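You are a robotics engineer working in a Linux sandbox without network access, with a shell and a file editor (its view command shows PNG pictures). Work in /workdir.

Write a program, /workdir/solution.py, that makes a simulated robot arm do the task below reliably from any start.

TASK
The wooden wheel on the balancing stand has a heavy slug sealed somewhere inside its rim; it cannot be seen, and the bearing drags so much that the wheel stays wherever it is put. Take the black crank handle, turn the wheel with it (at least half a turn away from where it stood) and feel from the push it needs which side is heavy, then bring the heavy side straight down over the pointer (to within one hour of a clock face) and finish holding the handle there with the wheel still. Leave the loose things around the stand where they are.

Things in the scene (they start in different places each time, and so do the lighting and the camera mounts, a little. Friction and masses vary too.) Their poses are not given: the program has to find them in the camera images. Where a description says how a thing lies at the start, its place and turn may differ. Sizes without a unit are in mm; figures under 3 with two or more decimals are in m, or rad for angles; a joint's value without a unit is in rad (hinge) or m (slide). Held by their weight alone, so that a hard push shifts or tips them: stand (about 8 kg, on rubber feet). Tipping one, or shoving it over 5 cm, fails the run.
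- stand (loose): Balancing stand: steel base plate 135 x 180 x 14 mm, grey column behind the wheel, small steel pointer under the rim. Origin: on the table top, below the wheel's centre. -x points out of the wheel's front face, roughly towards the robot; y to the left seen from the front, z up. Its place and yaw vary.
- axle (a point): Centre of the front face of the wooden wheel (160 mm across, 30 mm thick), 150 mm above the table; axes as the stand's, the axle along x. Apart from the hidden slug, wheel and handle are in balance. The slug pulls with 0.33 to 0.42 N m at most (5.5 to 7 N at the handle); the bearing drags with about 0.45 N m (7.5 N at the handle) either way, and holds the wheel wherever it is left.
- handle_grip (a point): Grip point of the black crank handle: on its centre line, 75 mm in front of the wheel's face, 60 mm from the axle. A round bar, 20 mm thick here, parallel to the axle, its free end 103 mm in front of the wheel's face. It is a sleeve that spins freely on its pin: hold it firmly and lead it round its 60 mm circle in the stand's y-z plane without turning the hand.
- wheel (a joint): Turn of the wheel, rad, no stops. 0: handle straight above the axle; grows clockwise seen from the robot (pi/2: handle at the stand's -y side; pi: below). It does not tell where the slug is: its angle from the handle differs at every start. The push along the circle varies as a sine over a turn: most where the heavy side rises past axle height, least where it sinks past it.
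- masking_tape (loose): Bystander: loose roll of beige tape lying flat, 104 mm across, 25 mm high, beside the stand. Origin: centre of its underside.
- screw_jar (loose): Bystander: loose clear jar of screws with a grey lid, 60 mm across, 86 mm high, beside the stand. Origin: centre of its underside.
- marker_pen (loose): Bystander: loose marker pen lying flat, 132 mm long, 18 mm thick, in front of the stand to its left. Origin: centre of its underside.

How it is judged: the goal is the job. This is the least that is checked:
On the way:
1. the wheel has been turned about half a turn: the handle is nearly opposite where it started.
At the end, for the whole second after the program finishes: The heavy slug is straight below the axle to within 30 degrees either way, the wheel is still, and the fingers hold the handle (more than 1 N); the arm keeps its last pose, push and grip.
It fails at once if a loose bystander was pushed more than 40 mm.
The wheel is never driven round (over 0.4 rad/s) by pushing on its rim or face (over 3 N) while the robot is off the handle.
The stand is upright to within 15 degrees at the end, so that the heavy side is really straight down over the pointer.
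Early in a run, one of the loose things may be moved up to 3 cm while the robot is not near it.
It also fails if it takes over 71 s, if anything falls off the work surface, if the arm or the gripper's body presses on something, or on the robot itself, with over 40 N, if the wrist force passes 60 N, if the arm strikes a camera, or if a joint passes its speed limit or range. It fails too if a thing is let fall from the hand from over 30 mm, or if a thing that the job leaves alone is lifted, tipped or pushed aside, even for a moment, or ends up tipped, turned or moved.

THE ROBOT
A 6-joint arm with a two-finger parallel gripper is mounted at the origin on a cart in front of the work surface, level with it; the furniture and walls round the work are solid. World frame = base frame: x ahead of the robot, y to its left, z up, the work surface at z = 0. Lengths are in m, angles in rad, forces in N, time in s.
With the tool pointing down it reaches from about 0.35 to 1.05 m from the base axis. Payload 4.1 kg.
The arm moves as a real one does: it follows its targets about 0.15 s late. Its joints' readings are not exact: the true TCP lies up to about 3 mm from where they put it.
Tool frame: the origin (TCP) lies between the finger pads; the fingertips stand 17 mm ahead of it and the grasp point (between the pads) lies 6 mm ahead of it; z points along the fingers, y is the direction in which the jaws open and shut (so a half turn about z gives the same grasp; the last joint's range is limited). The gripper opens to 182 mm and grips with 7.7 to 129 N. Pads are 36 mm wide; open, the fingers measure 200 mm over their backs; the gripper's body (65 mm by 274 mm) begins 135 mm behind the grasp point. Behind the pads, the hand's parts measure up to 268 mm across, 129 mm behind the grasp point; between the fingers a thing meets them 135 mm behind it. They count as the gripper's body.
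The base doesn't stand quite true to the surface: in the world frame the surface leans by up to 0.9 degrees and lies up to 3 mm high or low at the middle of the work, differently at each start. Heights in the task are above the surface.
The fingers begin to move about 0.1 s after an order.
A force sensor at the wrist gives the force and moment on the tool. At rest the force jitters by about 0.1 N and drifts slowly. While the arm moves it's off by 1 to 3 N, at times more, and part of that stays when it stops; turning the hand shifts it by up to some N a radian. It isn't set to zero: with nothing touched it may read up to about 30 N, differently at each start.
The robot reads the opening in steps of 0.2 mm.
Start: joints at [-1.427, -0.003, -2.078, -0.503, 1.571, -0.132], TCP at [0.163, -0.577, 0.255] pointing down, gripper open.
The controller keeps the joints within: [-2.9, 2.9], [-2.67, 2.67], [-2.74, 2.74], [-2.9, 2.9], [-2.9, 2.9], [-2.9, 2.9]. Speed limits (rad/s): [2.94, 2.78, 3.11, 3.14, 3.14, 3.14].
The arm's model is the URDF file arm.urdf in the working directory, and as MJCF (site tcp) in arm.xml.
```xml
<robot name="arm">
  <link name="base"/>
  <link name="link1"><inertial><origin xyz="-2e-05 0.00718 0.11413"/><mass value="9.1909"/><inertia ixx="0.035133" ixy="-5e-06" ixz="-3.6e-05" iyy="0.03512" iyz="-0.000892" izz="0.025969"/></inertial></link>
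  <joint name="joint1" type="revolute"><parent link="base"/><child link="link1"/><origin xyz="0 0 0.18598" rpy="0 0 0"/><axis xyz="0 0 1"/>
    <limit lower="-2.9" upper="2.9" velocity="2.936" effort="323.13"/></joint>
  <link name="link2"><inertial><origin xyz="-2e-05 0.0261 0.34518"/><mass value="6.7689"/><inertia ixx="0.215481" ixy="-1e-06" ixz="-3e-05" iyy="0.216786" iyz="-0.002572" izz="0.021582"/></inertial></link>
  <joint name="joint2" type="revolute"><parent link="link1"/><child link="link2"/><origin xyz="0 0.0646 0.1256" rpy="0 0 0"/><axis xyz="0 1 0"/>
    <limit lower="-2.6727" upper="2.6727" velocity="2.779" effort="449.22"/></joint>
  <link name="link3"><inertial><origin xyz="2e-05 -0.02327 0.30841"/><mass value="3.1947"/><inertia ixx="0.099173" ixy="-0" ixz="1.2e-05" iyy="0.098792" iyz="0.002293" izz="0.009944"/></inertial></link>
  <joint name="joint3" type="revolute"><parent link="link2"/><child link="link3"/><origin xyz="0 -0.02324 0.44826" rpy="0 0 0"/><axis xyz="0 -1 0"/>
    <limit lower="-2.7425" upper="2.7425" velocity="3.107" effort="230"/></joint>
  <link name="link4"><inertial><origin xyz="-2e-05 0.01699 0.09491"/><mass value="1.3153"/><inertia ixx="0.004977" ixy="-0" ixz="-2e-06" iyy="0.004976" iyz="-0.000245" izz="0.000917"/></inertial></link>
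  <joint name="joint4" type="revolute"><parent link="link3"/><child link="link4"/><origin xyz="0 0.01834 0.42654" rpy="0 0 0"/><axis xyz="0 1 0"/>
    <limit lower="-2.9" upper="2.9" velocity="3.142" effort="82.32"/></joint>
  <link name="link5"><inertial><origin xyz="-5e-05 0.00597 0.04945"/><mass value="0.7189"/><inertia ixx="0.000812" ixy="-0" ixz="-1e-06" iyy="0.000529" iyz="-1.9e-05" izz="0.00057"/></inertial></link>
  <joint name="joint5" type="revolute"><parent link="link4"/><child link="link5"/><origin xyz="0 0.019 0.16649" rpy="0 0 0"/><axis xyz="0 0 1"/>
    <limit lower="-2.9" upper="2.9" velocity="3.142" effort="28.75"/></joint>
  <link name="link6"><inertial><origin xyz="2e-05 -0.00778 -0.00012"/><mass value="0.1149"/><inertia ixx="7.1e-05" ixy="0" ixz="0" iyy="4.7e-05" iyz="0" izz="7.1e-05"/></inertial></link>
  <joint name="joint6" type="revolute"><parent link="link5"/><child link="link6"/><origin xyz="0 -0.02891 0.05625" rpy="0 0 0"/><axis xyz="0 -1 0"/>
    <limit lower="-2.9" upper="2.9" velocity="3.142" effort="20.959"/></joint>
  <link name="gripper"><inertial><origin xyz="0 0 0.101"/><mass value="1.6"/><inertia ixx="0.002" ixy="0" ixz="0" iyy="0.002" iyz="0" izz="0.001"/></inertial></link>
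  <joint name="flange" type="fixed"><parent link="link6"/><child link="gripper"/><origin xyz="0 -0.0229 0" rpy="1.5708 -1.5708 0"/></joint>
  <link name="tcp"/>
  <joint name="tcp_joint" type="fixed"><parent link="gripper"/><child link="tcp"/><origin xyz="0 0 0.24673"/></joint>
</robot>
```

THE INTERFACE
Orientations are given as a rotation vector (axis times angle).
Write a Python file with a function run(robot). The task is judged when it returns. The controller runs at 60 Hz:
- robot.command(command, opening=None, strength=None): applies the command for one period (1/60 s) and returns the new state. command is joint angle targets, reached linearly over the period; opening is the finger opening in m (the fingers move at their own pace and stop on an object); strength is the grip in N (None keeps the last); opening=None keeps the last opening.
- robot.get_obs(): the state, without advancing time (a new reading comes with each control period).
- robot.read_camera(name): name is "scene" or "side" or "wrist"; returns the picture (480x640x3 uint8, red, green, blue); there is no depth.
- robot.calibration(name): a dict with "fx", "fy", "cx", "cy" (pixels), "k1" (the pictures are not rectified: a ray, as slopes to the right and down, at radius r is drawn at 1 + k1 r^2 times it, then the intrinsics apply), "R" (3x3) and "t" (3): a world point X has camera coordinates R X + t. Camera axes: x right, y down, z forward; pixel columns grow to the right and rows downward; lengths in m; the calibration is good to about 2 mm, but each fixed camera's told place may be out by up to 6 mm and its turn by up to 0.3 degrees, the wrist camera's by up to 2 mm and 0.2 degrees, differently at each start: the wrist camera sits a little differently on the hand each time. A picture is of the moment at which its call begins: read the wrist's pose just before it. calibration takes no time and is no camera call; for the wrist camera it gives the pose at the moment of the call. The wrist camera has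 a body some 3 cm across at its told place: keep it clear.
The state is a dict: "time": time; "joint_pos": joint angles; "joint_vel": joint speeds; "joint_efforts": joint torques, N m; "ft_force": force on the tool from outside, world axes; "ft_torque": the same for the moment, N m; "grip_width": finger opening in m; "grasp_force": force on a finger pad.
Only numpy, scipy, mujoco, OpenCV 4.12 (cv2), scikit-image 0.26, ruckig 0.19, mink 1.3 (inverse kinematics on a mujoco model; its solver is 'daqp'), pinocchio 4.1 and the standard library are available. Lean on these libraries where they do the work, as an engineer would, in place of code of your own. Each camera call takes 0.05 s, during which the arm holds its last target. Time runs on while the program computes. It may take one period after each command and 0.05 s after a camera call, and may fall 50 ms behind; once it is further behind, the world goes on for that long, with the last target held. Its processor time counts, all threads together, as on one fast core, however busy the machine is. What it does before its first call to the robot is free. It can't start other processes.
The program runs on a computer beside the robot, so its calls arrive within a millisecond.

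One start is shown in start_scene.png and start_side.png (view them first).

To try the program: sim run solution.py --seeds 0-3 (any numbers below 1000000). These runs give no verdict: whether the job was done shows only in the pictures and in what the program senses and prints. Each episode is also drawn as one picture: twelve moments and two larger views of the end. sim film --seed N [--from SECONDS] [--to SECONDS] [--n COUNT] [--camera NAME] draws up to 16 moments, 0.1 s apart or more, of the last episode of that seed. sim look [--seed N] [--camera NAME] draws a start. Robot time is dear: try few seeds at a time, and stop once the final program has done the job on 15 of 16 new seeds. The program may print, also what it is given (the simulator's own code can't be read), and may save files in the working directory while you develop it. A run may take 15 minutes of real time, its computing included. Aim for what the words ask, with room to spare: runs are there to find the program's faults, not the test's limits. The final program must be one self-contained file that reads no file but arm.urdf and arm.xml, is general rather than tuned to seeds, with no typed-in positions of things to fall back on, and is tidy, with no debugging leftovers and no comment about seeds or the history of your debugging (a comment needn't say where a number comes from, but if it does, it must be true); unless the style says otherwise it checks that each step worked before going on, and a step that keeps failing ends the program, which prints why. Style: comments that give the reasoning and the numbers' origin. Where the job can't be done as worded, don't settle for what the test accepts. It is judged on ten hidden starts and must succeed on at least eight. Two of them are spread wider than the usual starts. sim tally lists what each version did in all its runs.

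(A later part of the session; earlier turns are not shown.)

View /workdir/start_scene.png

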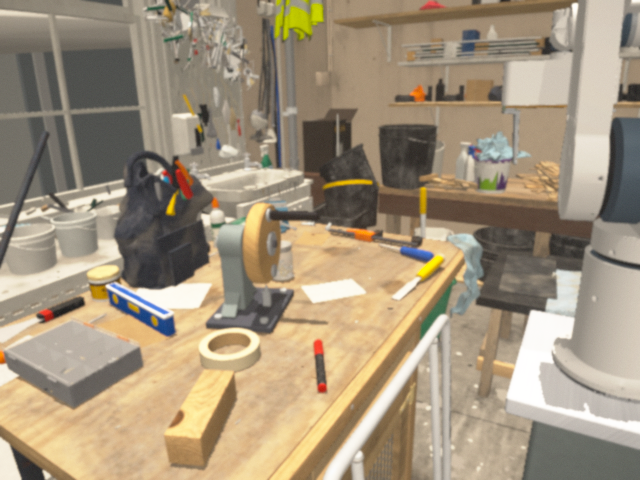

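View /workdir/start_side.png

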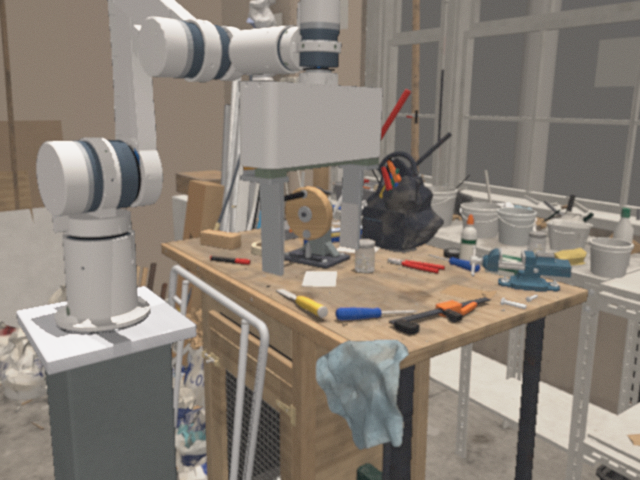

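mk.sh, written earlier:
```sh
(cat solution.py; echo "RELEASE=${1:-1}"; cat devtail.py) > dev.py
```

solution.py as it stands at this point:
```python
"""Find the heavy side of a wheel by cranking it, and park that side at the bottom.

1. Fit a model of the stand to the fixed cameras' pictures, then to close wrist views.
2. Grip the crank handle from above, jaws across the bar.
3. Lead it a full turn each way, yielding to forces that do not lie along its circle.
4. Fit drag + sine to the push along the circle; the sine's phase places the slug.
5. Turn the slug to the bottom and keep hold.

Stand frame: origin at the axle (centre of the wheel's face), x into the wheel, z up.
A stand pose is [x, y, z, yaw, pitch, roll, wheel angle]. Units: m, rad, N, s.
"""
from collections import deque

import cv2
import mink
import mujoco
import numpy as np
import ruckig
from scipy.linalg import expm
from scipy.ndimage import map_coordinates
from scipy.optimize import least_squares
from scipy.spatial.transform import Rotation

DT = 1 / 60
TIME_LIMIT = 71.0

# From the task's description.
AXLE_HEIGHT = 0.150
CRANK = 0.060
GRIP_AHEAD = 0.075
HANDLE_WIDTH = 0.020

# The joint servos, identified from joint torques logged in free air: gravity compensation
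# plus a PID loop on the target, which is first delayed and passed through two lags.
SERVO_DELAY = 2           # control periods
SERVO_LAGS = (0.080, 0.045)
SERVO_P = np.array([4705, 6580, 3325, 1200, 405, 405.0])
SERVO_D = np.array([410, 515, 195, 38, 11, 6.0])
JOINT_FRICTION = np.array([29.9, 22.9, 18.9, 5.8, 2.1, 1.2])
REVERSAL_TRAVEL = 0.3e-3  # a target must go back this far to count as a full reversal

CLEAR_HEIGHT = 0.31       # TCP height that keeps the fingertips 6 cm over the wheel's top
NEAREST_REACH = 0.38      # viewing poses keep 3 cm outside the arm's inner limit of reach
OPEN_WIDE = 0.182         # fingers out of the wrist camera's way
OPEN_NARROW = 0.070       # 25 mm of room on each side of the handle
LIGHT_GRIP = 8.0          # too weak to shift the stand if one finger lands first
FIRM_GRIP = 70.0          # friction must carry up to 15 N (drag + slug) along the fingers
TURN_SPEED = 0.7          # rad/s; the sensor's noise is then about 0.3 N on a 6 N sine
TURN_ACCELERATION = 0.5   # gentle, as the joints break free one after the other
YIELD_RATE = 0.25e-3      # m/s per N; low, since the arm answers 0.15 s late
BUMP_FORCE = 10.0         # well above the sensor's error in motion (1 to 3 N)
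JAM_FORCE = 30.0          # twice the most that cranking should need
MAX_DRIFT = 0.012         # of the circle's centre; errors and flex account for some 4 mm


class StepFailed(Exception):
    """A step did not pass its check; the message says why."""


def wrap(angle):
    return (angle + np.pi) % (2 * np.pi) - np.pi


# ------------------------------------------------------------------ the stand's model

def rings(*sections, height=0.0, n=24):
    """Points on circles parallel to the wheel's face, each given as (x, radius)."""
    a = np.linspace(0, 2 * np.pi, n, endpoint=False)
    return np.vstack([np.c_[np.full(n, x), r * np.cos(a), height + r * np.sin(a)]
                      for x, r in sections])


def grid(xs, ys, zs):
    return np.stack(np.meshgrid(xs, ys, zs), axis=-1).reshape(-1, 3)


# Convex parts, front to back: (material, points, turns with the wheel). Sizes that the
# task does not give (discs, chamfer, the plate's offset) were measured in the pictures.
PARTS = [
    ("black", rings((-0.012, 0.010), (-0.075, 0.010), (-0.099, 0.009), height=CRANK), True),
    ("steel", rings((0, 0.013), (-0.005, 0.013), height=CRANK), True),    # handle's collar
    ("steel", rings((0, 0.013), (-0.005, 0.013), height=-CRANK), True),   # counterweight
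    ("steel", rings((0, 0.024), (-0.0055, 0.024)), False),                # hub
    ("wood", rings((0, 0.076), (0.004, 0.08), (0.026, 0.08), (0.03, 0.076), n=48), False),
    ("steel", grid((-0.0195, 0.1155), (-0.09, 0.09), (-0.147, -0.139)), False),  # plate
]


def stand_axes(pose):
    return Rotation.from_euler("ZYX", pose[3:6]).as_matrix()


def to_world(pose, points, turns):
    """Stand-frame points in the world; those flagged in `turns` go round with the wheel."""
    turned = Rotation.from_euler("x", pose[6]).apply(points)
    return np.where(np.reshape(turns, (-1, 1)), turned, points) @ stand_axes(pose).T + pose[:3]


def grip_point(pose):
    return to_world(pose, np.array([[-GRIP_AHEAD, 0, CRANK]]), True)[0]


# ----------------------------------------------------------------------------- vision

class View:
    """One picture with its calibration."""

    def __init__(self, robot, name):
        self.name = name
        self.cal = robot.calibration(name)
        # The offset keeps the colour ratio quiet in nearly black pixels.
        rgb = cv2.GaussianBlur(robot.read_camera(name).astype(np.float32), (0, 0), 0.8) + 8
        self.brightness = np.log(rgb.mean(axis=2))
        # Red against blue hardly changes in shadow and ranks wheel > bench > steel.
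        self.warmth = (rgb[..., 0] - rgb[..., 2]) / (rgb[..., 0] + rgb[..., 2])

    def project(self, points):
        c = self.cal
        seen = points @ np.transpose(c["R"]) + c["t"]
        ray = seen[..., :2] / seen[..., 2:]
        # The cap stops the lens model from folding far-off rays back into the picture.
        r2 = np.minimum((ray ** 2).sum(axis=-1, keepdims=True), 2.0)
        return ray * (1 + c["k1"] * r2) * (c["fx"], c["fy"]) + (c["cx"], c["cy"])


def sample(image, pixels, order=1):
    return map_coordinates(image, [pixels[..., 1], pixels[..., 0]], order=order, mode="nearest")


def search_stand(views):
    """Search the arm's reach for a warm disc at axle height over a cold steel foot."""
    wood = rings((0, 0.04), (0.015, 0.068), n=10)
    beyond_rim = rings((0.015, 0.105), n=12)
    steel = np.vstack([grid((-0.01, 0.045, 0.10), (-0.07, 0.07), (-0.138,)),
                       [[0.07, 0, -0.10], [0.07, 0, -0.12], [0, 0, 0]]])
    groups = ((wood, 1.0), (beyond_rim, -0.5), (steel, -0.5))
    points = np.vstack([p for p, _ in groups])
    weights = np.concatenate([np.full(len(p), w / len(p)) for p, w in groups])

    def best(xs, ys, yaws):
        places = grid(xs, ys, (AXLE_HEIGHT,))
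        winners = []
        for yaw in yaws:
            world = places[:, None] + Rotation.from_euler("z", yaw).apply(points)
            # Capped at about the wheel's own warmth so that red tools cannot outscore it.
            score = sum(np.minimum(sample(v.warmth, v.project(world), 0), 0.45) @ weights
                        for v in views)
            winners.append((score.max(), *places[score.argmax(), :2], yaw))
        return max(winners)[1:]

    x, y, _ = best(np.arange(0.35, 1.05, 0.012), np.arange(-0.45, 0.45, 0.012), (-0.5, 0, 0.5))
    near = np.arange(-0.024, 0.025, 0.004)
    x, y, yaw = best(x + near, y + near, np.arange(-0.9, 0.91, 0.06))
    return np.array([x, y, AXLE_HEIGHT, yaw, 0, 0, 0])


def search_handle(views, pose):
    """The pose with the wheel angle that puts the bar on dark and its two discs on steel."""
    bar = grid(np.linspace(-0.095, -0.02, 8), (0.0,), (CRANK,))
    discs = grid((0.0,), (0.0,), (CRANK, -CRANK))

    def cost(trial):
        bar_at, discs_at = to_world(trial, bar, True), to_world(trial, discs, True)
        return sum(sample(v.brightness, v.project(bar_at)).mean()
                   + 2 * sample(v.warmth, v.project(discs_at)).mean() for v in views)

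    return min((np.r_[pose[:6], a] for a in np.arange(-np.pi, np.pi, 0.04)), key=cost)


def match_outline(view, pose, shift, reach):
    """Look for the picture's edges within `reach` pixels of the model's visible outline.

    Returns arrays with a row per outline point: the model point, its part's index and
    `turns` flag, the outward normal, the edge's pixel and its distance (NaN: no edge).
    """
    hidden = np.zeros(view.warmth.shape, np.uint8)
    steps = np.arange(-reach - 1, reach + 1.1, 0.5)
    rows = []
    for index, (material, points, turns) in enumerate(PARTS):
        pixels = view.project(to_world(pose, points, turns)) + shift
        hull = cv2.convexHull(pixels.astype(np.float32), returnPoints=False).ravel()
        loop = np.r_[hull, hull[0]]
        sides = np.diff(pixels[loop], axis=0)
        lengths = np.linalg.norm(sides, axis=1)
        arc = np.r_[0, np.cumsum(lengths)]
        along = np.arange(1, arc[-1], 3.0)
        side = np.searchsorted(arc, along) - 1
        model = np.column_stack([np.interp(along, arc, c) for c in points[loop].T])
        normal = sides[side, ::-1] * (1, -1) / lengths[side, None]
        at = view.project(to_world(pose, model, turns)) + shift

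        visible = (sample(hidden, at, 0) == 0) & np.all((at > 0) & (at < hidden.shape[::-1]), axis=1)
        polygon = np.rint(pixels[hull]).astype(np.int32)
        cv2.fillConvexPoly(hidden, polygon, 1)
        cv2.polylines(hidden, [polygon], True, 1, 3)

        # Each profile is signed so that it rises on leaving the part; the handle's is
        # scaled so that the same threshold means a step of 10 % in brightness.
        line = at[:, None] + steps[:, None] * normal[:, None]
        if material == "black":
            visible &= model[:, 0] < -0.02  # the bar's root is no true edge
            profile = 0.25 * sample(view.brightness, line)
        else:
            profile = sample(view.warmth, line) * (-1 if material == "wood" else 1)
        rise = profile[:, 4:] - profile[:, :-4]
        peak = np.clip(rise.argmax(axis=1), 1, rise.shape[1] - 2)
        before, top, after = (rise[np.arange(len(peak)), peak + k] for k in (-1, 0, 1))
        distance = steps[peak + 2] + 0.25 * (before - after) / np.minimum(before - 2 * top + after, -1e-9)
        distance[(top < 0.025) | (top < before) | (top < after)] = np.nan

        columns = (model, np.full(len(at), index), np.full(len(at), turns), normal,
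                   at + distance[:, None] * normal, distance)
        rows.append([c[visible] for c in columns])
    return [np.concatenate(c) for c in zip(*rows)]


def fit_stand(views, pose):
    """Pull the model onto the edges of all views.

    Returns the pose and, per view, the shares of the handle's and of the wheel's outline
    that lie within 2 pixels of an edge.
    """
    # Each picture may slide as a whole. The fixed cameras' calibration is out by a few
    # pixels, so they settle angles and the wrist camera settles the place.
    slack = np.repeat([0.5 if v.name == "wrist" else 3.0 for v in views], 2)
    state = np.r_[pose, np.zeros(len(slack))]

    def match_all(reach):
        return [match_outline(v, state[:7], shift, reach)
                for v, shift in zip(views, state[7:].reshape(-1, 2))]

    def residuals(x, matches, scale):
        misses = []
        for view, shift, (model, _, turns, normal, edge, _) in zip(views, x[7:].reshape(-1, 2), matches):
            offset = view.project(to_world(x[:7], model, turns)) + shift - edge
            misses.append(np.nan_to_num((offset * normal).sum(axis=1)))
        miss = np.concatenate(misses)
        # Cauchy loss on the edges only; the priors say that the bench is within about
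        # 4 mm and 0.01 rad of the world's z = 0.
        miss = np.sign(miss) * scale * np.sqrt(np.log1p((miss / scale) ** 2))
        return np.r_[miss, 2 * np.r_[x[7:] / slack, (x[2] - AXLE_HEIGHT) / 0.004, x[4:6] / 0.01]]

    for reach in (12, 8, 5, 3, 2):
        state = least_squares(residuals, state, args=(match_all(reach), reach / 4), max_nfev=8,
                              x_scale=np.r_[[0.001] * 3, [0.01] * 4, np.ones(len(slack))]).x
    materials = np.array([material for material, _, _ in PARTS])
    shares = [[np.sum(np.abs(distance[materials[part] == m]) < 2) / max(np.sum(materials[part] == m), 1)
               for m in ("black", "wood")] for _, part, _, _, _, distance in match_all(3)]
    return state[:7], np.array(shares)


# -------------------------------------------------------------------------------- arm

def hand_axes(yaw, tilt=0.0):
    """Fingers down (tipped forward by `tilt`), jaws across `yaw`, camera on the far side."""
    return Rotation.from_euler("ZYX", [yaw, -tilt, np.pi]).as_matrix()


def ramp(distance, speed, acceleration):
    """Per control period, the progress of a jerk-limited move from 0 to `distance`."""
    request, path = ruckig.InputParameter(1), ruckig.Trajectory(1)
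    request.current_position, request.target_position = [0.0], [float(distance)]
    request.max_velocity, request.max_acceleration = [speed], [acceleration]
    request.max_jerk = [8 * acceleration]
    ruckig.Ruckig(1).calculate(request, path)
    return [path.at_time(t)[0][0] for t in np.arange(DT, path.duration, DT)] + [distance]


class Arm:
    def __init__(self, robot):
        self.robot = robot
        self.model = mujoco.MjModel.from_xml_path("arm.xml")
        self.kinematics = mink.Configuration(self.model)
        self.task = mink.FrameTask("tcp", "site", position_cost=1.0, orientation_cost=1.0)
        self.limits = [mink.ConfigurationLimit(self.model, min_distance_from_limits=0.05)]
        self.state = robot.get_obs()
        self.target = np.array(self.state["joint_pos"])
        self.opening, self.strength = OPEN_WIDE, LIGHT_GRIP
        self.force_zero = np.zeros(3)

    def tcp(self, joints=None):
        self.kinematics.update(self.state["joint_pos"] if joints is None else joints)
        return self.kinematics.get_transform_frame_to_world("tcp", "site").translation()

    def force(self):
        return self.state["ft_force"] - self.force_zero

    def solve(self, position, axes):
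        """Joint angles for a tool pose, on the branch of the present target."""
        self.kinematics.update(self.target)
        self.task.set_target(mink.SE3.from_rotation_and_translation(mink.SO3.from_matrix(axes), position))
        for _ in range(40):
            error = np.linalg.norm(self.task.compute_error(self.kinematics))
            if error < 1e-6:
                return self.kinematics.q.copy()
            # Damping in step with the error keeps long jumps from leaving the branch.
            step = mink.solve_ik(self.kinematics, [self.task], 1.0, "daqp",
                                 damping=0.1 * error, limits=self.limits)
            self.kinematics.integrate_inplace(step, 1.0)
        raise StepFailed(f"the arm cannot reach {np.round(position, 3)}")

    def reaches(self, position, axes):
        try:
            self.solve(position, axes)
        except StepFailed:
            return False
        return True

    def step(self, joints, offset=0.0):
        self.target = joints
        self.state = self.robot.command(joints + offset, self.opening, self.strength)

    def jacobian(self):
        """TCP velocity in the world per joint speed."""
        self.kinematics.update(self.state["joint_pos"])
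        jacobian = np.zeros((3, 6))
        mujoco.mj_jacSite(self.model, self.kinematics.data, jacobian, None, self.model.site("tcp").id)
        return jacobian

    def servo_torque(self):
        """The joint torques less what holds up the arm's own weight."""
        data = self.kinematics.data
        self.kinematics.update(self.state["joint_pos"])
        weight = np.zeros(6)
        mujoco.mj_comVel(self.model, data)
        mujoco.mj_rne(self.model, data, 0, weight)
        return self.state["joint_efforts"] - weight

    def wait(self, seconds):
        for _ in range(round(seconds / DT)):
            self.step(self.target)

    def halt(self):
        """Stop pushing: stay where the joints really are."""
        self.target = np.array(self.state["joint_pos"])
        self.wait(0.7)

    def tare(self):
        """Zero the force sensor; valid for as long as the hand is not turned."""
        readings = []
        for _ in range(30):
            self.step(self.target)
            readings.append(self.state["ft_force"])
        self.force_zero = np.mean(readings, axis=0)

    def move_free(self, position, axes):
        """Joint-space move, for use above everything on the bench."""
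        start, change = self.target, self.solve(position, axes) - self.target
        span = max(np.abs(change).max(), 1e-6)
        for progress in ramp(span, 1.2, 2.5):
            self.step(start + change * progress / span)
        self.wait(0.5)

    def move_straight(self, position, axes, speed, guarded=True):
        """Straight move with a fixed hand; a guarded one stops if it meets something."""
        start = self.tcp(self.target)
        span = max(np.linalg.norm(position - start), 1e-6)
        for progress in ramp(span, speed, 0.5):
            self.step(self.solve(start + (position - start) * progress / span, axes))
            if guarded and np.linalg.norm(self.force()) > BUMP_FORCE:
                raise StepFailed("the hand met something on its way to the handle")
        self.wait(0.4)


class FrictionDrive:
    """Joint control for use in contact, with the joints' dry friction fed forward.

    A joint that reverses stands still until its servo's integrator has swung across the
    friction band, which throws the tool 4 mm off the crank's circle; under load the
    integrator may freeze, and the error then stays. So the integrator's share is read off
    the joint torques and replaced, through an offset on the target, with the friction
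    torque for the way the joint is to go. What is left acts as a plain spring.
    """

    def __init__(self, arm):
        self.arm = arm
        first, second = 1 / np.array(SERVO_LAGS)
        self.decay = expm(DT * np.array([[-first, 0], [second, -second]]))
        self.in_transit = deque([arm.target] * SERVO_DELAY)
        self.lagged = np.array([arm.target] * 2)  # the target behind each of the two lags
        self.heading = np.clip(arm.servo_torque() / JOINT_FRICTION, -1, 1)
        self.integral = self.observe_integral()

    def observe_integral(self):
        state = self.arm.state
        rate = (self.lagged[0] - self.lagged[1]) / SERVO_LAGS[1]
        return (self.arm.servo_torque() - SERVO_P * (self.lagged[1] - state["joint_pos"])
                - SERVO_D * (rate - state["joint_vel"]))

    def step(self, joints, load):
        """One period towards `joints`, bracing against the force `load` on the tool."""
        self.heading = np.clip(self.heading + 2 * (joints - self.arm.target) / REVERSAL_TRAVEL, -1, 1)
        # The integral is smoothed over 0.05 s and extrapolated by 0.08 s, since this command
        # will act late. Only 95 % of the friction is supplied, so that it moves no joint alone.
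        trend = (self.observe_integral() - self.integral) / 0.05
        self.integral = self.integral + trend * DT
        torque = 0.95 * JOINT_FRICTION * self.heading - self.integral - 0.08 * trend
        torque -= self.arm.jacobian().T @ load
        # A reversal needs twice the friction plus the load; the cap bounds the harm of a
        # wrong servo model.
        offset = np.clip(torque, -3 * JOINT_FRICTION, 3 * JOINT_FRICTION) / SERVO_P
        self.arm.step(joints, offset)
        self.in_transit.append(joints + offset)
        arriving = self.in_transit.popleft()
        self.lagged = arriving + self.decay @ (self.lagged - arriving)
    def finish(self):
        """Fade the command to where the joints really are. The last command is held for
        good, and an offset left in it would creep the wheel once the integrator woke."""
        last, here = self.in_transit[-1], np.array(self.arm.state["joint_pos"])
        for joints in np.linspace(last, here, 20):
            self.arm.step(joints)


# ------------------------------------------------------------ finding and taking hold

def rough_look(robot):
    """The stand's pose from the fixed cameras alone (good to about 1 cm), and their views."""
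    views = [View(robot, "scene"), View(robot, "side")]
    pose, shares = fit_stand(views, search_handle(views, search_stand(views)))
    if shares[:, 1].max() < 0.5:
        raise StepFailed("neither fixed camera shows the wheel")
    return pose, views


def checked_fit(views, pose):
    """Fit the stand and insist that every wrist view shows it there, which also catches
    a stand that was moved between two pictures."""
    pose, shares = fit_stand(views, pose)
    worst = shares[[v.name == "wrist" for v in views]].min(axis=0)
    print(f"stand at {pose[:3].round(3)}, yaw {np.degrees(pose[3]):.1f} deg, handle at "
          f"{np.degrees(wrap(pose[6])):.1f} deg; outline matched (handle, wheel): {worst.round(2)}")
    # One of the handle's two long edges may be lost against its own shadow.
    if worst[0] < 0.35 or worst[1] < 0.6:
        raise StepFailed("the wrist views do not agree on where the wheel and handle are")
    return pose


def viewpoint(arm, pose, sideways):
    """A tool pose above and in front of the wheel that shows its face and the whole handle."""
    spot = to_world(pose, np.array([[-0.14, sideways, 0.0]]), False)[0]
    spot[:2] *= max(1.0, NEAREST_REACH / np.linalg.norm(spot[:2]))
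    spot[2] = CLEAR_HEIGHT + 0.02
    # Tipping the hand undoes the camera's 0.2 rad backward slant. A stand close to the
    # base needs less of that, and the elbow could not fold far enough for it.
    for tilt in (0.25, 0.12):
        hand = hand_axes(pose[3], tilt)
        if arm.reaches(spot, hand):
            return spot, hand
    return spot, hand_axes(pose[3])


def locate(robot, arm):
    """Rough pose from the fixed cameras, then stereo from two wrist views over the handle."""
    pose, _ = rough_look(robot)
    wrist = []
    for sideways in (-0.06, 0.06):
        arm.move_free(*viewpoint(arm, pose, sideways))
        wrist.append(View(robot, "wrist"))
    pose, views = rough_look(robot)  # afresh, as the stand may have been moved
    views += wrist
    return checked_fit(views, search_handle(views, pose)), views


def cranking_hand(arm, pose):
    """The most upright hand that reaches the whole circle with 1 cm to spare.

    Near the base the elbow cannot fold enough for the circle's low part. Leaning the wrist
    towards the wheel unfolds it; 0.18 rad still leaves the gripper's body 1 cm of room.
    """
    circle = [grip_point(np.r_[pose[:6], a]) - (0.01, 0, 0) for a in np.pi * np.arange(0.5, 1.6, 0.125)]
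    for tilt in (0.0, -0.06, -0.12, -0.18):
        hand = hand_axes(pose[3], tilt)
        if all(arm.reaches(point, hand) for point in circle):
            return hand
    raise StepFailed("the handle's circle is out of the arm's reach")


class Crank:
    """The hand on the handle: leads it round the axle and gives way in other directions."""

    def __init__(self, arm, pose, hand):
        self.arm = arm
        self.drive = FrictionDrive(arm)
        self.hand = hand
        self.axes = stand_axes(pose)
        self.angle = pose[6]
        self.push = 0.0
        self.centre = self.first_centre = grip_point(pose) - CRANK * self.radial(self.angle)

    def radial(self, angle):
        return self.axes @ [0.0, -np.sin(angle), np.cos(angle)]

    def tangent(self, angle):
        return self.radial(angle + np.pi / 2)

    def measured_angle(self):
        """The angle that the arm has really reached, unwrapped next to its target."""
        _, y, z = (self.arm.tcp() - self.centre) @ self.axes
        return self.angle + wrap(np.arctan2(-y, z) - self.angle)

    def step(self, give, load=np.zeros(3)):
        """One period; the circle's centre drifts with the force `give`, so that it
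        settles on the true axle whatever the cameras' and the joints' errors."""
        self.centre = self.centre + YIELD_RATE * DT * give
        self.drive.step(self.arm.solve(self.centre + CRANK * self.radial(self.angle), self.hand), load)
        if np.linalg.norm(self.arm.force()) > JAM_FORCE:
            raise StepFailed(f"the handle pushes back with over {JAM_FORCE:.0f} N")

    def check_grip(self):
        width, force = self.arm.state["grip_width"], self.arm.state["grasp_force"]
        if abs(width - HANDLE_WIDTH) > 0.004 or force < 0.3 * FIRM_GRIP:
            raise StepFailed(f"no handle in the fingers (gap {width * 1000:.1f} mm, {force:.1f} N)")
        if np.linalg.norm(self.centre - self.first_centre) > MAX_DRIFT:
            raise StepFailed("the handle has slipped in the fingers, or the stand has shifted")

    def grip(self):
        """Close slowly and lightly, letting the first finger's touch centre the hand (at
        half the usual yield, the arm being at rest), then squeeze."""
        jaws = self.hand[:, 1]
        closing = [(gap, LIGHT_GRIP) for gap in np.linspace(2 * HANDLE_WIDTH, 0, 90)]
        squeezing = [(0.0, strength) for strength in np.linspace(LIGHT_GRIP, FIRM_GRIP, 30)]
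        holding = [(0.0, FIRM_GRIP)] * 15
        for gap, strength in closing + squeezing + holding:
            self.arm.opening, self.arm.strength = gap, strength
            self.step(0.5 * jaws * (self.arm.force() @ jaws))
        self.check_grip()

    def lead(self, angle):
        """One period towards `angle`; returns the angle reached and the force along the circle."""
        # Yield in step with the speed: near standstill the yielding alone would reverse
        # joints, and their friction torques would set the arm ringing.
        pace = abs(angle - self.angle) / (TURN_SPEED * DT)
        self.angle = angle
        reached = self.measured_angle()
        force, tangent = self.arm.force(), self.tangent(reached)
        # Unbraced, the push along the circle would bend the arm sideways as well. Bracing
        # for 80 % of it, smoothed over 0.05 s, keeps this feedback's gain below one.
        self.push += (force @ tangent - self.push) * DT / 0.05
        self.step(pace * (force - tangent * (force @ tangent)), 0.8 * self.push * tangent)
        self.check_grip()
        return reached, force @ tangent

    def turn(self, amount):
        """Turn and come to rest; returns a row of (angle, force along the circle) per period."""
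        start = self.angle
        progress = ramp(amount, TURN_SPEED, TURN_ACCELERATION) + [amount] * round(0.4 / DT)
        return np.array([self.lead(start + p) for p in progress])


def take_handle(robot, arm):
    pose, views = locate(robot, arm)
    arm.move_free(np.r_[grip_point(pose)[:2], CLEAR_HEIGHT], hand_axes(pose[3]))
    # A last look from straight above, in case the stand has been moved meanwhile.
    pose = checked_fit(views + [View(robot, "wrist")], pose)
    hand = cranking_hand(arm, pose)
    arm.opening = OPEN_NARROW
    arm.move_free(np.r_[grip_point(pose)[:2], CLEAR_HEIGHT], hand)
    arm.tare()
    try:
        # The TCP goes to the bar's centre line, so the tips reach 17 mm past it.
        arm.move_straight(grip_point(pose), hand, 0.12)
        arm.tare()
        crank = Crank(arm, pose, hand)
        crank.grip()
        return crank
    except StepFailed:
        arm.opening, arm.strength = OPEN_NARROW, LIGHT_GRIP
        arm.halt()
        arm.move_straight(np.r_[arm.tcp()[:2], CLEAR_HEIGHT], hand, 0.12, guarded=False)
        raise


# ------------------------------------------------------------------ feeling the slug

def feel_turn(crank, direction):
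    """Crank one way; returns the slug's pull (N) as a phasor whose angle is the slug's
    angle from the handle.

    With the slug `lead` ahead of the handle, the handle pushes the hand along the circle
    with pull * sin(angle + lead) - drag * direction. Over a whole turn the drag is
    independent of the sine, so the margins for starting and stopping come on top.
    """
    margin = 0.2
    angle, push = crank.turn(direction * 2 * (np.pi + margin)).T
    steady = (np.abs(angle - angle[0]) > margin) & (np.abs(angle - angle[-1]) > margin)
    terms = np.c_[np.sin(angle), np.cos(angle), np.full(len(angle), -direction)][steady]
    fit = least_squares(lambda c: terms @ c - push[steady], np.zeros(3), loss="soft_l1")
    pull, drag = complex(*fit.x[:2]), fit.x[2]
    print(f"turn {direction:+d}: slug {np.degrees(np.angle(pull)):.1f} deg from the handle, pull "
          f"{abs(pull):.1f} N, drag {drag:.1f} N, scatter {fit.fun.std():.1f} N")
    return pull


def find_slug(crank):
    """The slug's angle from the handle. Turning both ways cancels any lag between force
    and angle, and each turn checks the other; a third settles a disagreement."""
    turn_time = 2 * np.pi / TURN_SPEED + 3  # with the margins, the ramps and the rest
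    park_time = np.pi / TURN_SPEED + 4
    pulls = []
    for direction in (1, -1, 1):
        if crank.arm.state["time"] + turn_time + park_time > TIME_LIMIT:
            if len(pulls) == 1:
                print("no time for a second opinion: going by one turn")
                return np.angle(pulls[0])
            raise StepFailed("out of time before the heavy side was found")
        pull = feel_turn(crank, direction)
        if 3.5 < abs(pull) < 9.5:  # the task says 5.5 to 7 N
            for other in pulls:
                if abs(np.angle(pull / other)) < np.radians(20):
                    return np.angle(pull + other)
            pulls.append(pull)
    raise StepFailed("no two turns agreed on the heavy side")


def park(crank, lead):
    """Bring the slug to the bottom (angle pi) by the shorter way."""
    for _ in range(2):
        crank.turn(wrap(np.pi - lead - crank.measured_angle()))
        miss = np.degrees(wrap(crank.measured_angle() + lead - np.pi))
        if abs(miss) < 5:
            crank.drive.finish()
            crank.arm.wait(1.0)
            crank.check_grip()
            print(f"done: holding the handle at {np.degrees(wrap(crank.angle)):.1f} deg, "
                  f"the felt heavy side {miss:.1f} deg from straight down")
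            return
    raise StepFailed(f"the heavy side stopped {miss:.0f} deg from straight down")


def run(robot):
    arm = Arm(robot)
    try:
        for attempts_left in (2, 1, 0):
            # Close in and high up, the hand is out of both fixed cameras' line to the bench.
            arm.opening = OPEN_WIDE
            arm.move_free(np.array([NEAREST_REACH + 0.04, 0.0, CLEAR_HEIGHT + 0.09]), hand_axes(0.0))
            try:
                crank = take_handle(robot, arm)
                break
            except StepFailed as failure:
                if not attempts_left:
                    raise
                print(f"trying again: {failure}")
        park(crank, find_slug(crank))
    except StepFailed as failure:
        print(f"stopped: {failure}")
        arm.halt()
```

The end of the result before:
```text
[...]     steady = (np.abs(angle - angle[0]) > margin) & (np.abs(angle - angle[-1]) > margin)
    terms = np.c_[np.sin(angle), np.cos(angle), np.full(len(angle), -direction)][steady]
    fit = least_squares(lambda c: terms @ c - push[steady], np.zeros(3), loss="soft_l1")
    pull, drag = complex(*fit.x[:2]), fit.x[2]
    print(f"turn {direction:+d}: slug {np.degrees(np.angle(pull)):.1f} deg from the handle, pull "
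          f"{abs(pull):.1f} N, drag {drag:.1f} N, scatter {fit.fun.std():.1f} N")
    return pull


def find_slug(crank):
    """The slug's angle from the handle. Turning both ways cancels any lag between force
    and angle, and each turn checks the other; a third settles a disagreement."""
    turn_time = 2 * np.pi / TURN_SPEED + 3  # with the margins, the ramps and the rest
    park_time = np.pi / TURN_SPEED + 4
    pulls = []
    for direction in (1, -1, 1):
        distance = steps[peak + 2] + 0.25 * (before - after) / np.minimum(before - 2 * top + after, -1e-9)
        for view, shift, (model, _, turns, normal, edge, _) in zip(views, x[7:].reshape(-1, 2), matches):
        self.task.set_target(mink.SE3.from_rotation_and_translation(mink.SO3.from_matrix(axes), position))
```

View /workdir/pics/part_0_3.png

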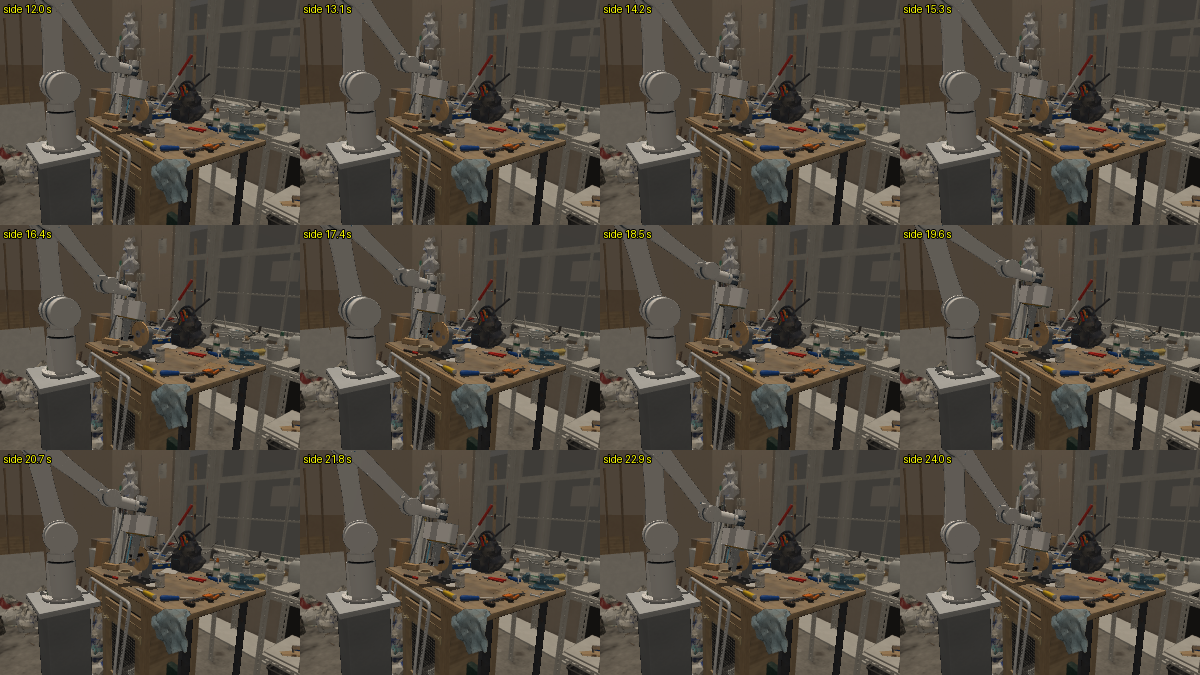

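```bash
cd /workdir; sed -i 's/^    def finish(self):/\n    def finish(self):/' solution.py; sim run solution.py --seeds 100-105 | grep -v drawn
```

```text
seed 100: ran (45.57 s, 0.97 s of it while the program computed)
  peaks (forces smoothed over 0.04 s; joint_speed as a share of its limit): {'wrist_N': 15.45, 'joint_speed': 0.41}
  printed:
    stand at [ 0.67  -0.     0.148], yaw -18.8 deg, handle at 170.4 deg; outline matched (handle, wheel): [0.94 0.9 ]
    stand at [ 0.67  -0.     0.148], yaw -18.8 deg, handle at 170.3 deg; outline matched (handle, wheel): [0.91 0.9 ]
    turn +1: slug -147.5 deg from the handle, pull 6.7 N, drag 7.8 N, scatter 0.2 N
    turn -1: slug -146.0 deg from the handle, pull 6.6 N, drag 7.8 N, scatter 0.2 N
    done: holding the handle at -35.1 deg, the felt heavy side -2.8 deg from straight down
seed 101: ran (43.09 s, 1.01 s of it while the program computed)
  peaks (forces smoothed over 0.04 s; joint_speed as a share of its limit): {'wrist_N': 19.33, 'joint_speed': 0.41}
  printed:
    stand at [ 0.633 -0.062  0.15 ], yaw 3.5 deg, handle at -75.2 deg; outline matched (handle, wheel): [0.95 1.  ]
    stand at [ 0.632 -0.062  0.15 ], yaw 3.5 deg, handle at -75.4 deg; outline matched (handle, wheel): [0.91 0.99]
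    turn +1: slug -29.4 deg from the handle, pull 6.5 N, drag 7.8 N, scatter 0.2 N
    turn -1: slug -26.4 deg from the handle, pull 6.5 N, drag 7.8 N, scatter 0.3 N
    done: holding the handle at -152.6 deg, the felt heavy side -0.6 deg from straight down
seed 102: ran (42.42 s, 0.95 s of it while the program computed)
  peaks (forces smoothed over 0.04 s; joint_speed as a share of its limit): {'wrist_N': 18.34, 'joint_speed': 0.41}
  printed:
    stand at [ 0.665 -0.07   0.147], yaw -8.5 deg, handle at 66.9 deg; outline matched (handle, wheel): [0.92 0.99]
    stand at [ 0.665 -0.07   0.147], yaw -8.5 deg, handle at 66.9 deg; outline matched (handle, wheel): [0.91 0.99]
    turn +1: slug 165.1 deg from the handle, pull 6.7 N, drag 7.8 N, scatter 0.2 N
    turn -1: slug 166.4 deg from the handle, pull 6.6 N, drag 7.7 N, scatter 0.2 N
    done: holding the handle at 14.4 deg, the felt heavy side -0.4 deg from straight down
seed 103: ran (41.88 s, 0.98 s of it while the program computed)
  peaks (forces smoothed over 0.04 s; joint_speed as a share of its limit): {'wrist_N': 15.11, 'joint_speed': 0.41}
  printed:
    stand at [ 0.576 -0.063  0.148], yaw 14.0 deg, handle at 128.4 deg; outline matched (handle, wheel): [0.94 0.98]
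    stand at [ 0.576 -0.063  0.148], yaw 14.0 deg, handle at 128.5 deg; outline matched (handle, wheel): [0.94 0.98]
    turn +1: slug 35.3 deg from the handle, pull 6.1 N, drag 7.8 N, scatter 0.2 N
    turn -1: slug 36.2 deg from the handle, pull 6.1 N, drag 7.8 N, scatter 0.3 N
    done: holding the handle at 143.9 deg, the felt heavy side -1.6 deg from straight down
seed 104: ran (41.98 s, 0.95 s of it while the program computed)
  peaks (forces smoothed over 0.04 s; joint_speed as a share of its limit): {'wrist_N': 16.45, 'joint_speed': 0.41}
  printed:
    stand at [0.625 0.039 0.15 ], yaw -15.3 deg, handle at -45.2 deg; outline matched (handle, wheel): [0.95 0.99]
    stand at [0.624 0.039 0.15 ], yaw -15.3 deg, handle at -45.3 deg; outline matched (handle, wheel): [0.95 0.99]
    turn +1: slug -88.6 deg from the handle, pull 6.5 N, drag 7.7 N, scatter 0.2 N
    turn -1: slug -86.8 deg from the handle, pull 6.4 N, drag 7.9 N, scatter 0.3 N
    done: holding the handle at -92.2 deg, the felt heavy side 0.7 deg from straight down
seed 105: ran (44.37 s, 0.93 s of it while the program computed)
  peaks (forces smoothed over 0.04 s; joint_speed as a share of its limit): {'wrist_N': 15.87, 'joint_speed': 0.41}
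  printed:
    stand at [0.58  0.06  0.153], yaw 0.3 deg, handle at -37.3 deg; outline matched (handle, wheel): [0.95 0.99]
    stand at [0.579 0.06  0.153], yaw 0.2 deg, handle at -37.3 deg; outline matched (handle, wheel): [0.93 0.99]
    turn +1: slug 73.3 deg from the handle, pull 6.8 N, drag 7.8 N, scatter 0.3 N
    turn -1: slug 74.0 deg from the handle, pull 6.8 N, drag 7.8 N, scatter 0.2 N
    done: holding the handle at 106.5 deg, the felt heavy side 0.2 deg from straight down
6 run
```

```bash
cd /workdir; sim run solution.py --seeds 106-110 | grep -v drawn; sim run solution.py --seeds 111-115; sim tally
```

```text
seed 106: ran (42.83 s, 0.99 s of it while the program computed)
  peaks (forces smoothed over 0.04 s; joint_speed as a share of its limit): {'wrist_N': 14.85, 'joint_speed': 0.41}
  printed:
    stand at [ 0.527 -0.153  0.15 ], yaw -1.8 deg, handle at 167.3 deg; outline matched (handle, wheel): [0.94 0.99]
    stand at [ 0.526 -0.153  0.15 ], yaw -1.9 deg, handle at 167.3 deg; outline matched (handle, wheel): [0.94 0.99]
    turn +1: slug 48.4 deg from the handle, pull 5.9 N, drag 7.9 N, scatter 0.2 N
    turn -1: slug 51.2 deg from the handle, pull 5.7 N, drag 7.8 N, scatter 0.2 N
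    done: holding the handle at 130.6 deg, the felt heavy side 0.3 deg from straight down
seed 107: ran (44.66 s, 0.97 s of it while the program computed)
  peaks (forces smoothed over 0.04 s; joint_speed as a share of its limit): {'wrist_N': 16.53, 'joint_speed': 0.41}
  printed:
    stand at [0.559 0.095 0.149], yaw 9.3 deg, handle at -3.1 deg; outline matched (handle, wheel): [0.94 0.97]
    stand at [0.559 0.095 0.149], yaw 9.2 deg, handle at -3.1 deg; outline matched (handle, wheel): [0.94 0.97]
    turn +1: slug 25.5 deg from the handle, pull 6.2 N, drag 7.9 N, scatter 0.2 N
    turn -1: slug 28.1 deg from the handle, pull 6.2 N, drag 7.7 N, scatter 0.2 N
    done: holding the handle at 152.0 deg, the felt heavy side -2.4 deg from straight down
seed 108: ran (44.19 s, 0.97 s of it while the program computed)
  peaks (forces smoothed over 0.04 s; joint_speed as a share of its limit): {'wrist_N': 15.84, 'joint_speed': 0.41}
  printed:
    stand at [0.52  0.05  0.151], yaw -6.3 deg, handle at -93.7 deg; outline matched (handle, wheel): [0.95 1.  ]
    stand at [0.52  0.05  0.152], yaw -6.4 deg, handle at -94.3 deg; outline matched (handle, wheel): [0.93 1.  ]
    turn +1: slug 27.3 deg from the handle, pull 6.3 N, drag 7.8 N, scatter 0.3 N
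    turn -1: slug 29.2 deg from the handle, pull 6.5 N, drag 7.9 N, scatter 0.3 N
    done: holding the handle at 151.3 deg, the felt heavy side 0.7 deg from straight down
seed 109: ran (42.58 s, 0.99 s of it while the program computed)
  peaks (forces smoothed over 0.04 s; joint_speed as a share of its limit): {'wrist_N': 18.55, 'joint_speed': 0.41}
  printed:
    stand at [0.598 0.067 0.151], yaw -7.3 deg, handle at 36.2 deg; outline matched (handle, wheel): [0.95 1.  ]
    stand at [0.598 0.068 0.151], yaw -7.3 deg, handle at 36.3 deg; outline matched (handle, wheel): [0.94 1.  ]
    turn +1: slug 71.9 deg from the handle, pull 5.9 N, drag 7.8 N, scatter 0.3 N
    turn -1: slug 72.2 deg from the handle, pull 5.8 N, drag 7.8 N, scatter 0.2 N
    done: holding the handle at 107.9 deg, the felt heavy side 0.1 deg from straight down
seed 110: ran (42.33 s, 0.95 s of it while the program computed)
  peaks (forces smoothed over 0.04 s; joint_speed as a share of its limit): {'wrist_N': 15.54, 'joint_speed': 0.41}
  printed:
    stand at [0.522 0.08  0.15 ], yaw -0.2 deg, handle at -93.9 deg; outline matched (handle, wheel): [0.96 1.  ]
    stand at [0.522 0.08  0.151], yaw -0.3 deg, handle at -94.3 deg; outline matched (handle, wheel): [0.95 1.  ]
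    turn +1: slug -45.4 deg from the handle, pull 5.6 N, drag 7.7 N, scatter 0.2 N
    turn -1: slug -44.7 deg from the handle, pull 5.6 N, drag 7.9 N, scatter 0.2 N
    done: holding the handle at -135.3 deg, the felt heavy side 0.6 deg from straight down
5 run
seed 111: ran (42.33 s, 0.94 s of it while the program computed)
  peaks (forces smoothed over 0.04 s; joint_speed as a share of its limit): {'wrist_N': 17.6, 'joint_speed': 0.41}
  printed:
    stand at [ 0.649 -0.065  0.154], yaw 6.1 deg, handle at 96.7 deg; outline matched (handle, wheel): [0.93 1.  ]
    stand at [ 0.648 -0.065  0.154], yaw 6.1 deg, handle at 96.6 deg; outline matched (handle, wheel): [0.93 1.  ]
    turn +1: slug 38.7 deg from the handle, pull 6.8 N, drag 7.8 N, scatter 0.2 N
    turn -1: slug 41.2 deg from the handle, pull 6.8 N, drag 7.8 N, scatter 0.3 N
    done: holding the handle at 139.6 deg, the felt heavy side -1.4 deg from straight down
seed 112: ran (45.43 s, 0.96 s of it while the program computed)
  peaks (forces smoothed over 0.04 s; joint_speed as a share of its limit): {'wrist_N': 16.57, 'joint_speed': 0.41}
  printed:
    stand at [ 0.621 -0.003  0.149], yaw -19.7 deg, handle at -151.8 deg; outline matched (handle, wheel): [0.92 1.  ]
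    stand at [ 0.621 -0.003  0.148], yaw -19.7 deg, handle at -152.0 deg; outline matched (handle, wheel): [0.92 0.99]
    turn +1: slug 175.8 deg from the handle, pull 6.7 N, drag 7.8 N, scatter 0.3 N
    turn -1: slug 178.0 deg from the handle, pull 6.7 N, drag 7.8 N, scatter 0.2 N
    done: holding the handle at 1.4 deg, the felt heavy side -2.9 deg from straight down
seed 113: ran (44.93 s, 0.99 s of it while the program computed)
  peaks (forces smoothed over 0.04 s; joint_speed as a share of its limit): {'wrist_N': 15.41, 'joint_speed': 0.41}
  printed:
    stand at [ 0.644 -0.152  0.152], yaw 4.0 deg, handle at -14.7 deg; outline matched (handle, wheel): [0.94 0.98]
    stand at [ 0.643 -0.152  0.152], yaw 4.0 deg, handle at -14.7 deg; outline matched (handle, wheel): [0.9  0.97]
    turn +1: slug 0.2 deg from the handle, pull 6.1 N, drag 7.8 N, scatter 0.2 N
    turn -1: slug 0.7 deg from the handle, pull 6.2 N, drag 7.8 N, scatter 0.3 N
    done: holding the handle at 178.0 deg, the felt heavy side -1.9 deg from straight down
seed 114: ran (43.28 s, 0.98 s of it while the program computed)
  peaks (forces smoothed over 0.04 s; joint_speed as a share of its limit): {'wrist_N': 15.52, 'joint_speed': 0.41}
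  printed:
    stand at [0.614 0.008 0.147], yaw 7.8 deg, handle at 38.7 deg; outline matched (handle, wheel): [0.94 1.  ]
    stand at [0.614 0.008 0.148], yaw 7.8 deg, handle at 38.7 deg; outline matched (handle, wheel): [0.94 1.  ]
    turn +1: slug -127.4 deg from the handle, pull 6.2 N, drag 7.8 N, scatter 0.2 N
    turn -1: slug -126.3 deg from the handle, pull 6.2 N, drag 7.8 N, scatter 0.3 N
    done: holding the handle at -54.0 deg, the felt heavy side 0.1 deg from straight down
seed 115: ran (42.71 s, 0.86 s of it while the program computed)
  peaks (forces smoothed over 0.04 s; joint_speed as a share of its limit): {'wrist_N': 15.47, 'joint_speed': 0.41}
  printed:
    stand at [0.591 0.062 0.147], yaw 12.6 deg, handle at -179.5 deg; outline matched (handle, wheel): [0.94 1.  ]
    stand at [0.591 0.062 0.148], yaw 12.6 deg, handle at -179.5 deg; outline matched (handle, wheel): [0.91 1.  ]
    turn +1: slug 39.2 deg from the handle, pull 6.3 N, drag 7.9 N, scatter 0.2 N
    turn -1: slug 42.0 deg from the handle, pull 6.4 N, drag 7.8 N, scatter 0.3 N
    done: holding the handle at 139.9 deg, the felt heavy side 0.4 deg from straight down
seed 111 drawn, picture: /workdir/pics/film_35_111.png
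seed 112 drawn, picture: /workdir/pics/film_35_112.png
seed 113 drawn, picture: /workdir/pics/film_35_113.png
seed 114 drawn, picture: /workdir/pics/film_35_114.png
seed 115 drawn, picture: /workdir/pics/film_35_115.png
5 run
version 1, probe.py: 1 runs, on seeds 0; peak wrist force 0 N, highest fall 0 mm, largest shift of a thing to be left alone 0 mm
version 2, probe.py: 2 runs, on seeds 1-2; peak wrist force 2 N, highest fall 0 mm, largest shift of a thing to be left alone 0 mm
version 3, probe.py: 6 runs, on seeds 3-8; peak wrist force 2 N, highest fall 0 mm, largest shift of a thing to be left alone 0 mm
version 4, dev.py: 1 runs, on seeds 3; peak wrist force 46 N, highest fall 0 mm, largest shift of a thing to be left alone 0 mm
version 5, dev.py: 1 runs, on seeds 3; peak wrist force 40 N, highest fall 0 mm, largest shift of a thing to be left alone 0 mm
version 6, probe2.py: 1 runs, on seeds 9; peak wrist force 0 N, highest fall 0 mm, largest shift of a thing to be left alone 0 mm
version 7, dev.py: 1 runs, on seeds 3; peak wrist force 19 N, highest fall 0 mm, largest shift of a thing to be left alone 0 mm
version 8, dev.py: 4 runs, on seeds 10-13; peak wrist force 21 N, highest fall 0 mm, largest shift of a thing to be left alone 0 mm
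version 9, dev_tilt.py: 1 runs, on seeds 3; peak wrist force 16 N, highest fall 0 mm, largest shift of a thing to be left alone 0 mm
version 10, dev.py: 1 runs, on seeds 10; peak wrist force 16 N, highest fall 0 mm, largest shift of a thing to be left alone 0 mm
version 11, solution.py as it stands: 16 runs, on seeds 100-115; peak wrist force 19 N, highest fall 0 mm, largest shift of a thing to be left alone 0 mm
```

View /workdir/pics/film_35_113.png

```bash
cd /workdir; mkdir -p dev; mv an*.py cal.py dev*.py k.py mv.py off*.py plot.py probe*.py sol_?.py sur.py sw.py tv*.py vis.py mk.sh mode m.png m1.png z.png p_*.png data dev/; rm -rf __pycache__; ls; sim tally | tail -1
```

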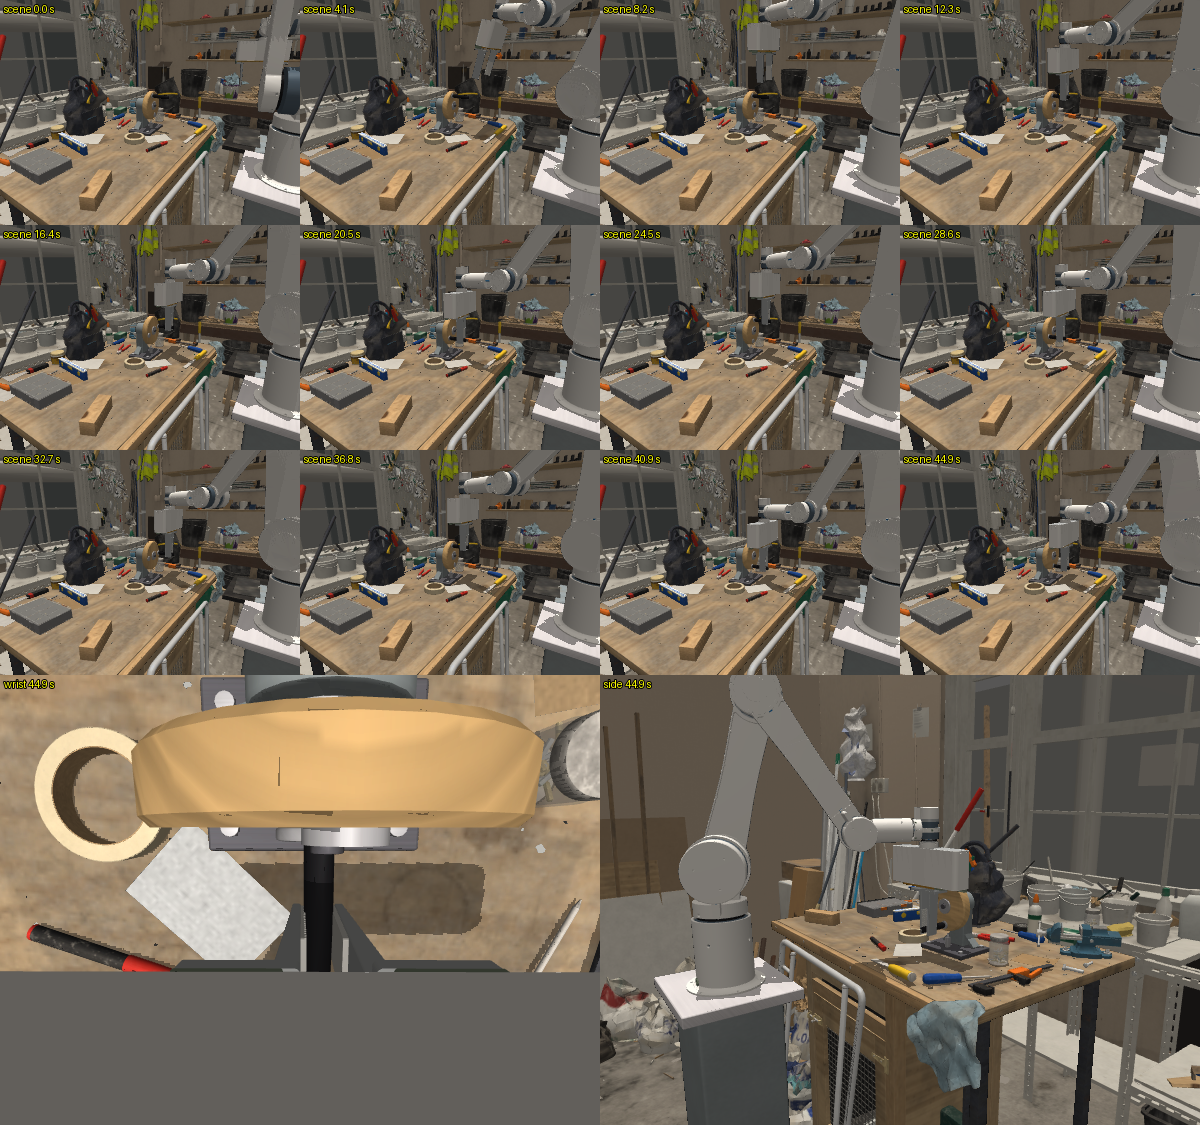

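```text
arm.urdf
arm.xml
dev
pics
solution.py
start_scene.png
start_side.png
version 11, solution.py as it stands: 16 runs, on seeds 100-115; peak wrist force 19 N, highest fall 0 mm, largest shift of a thing to be left alone 0 mm
```

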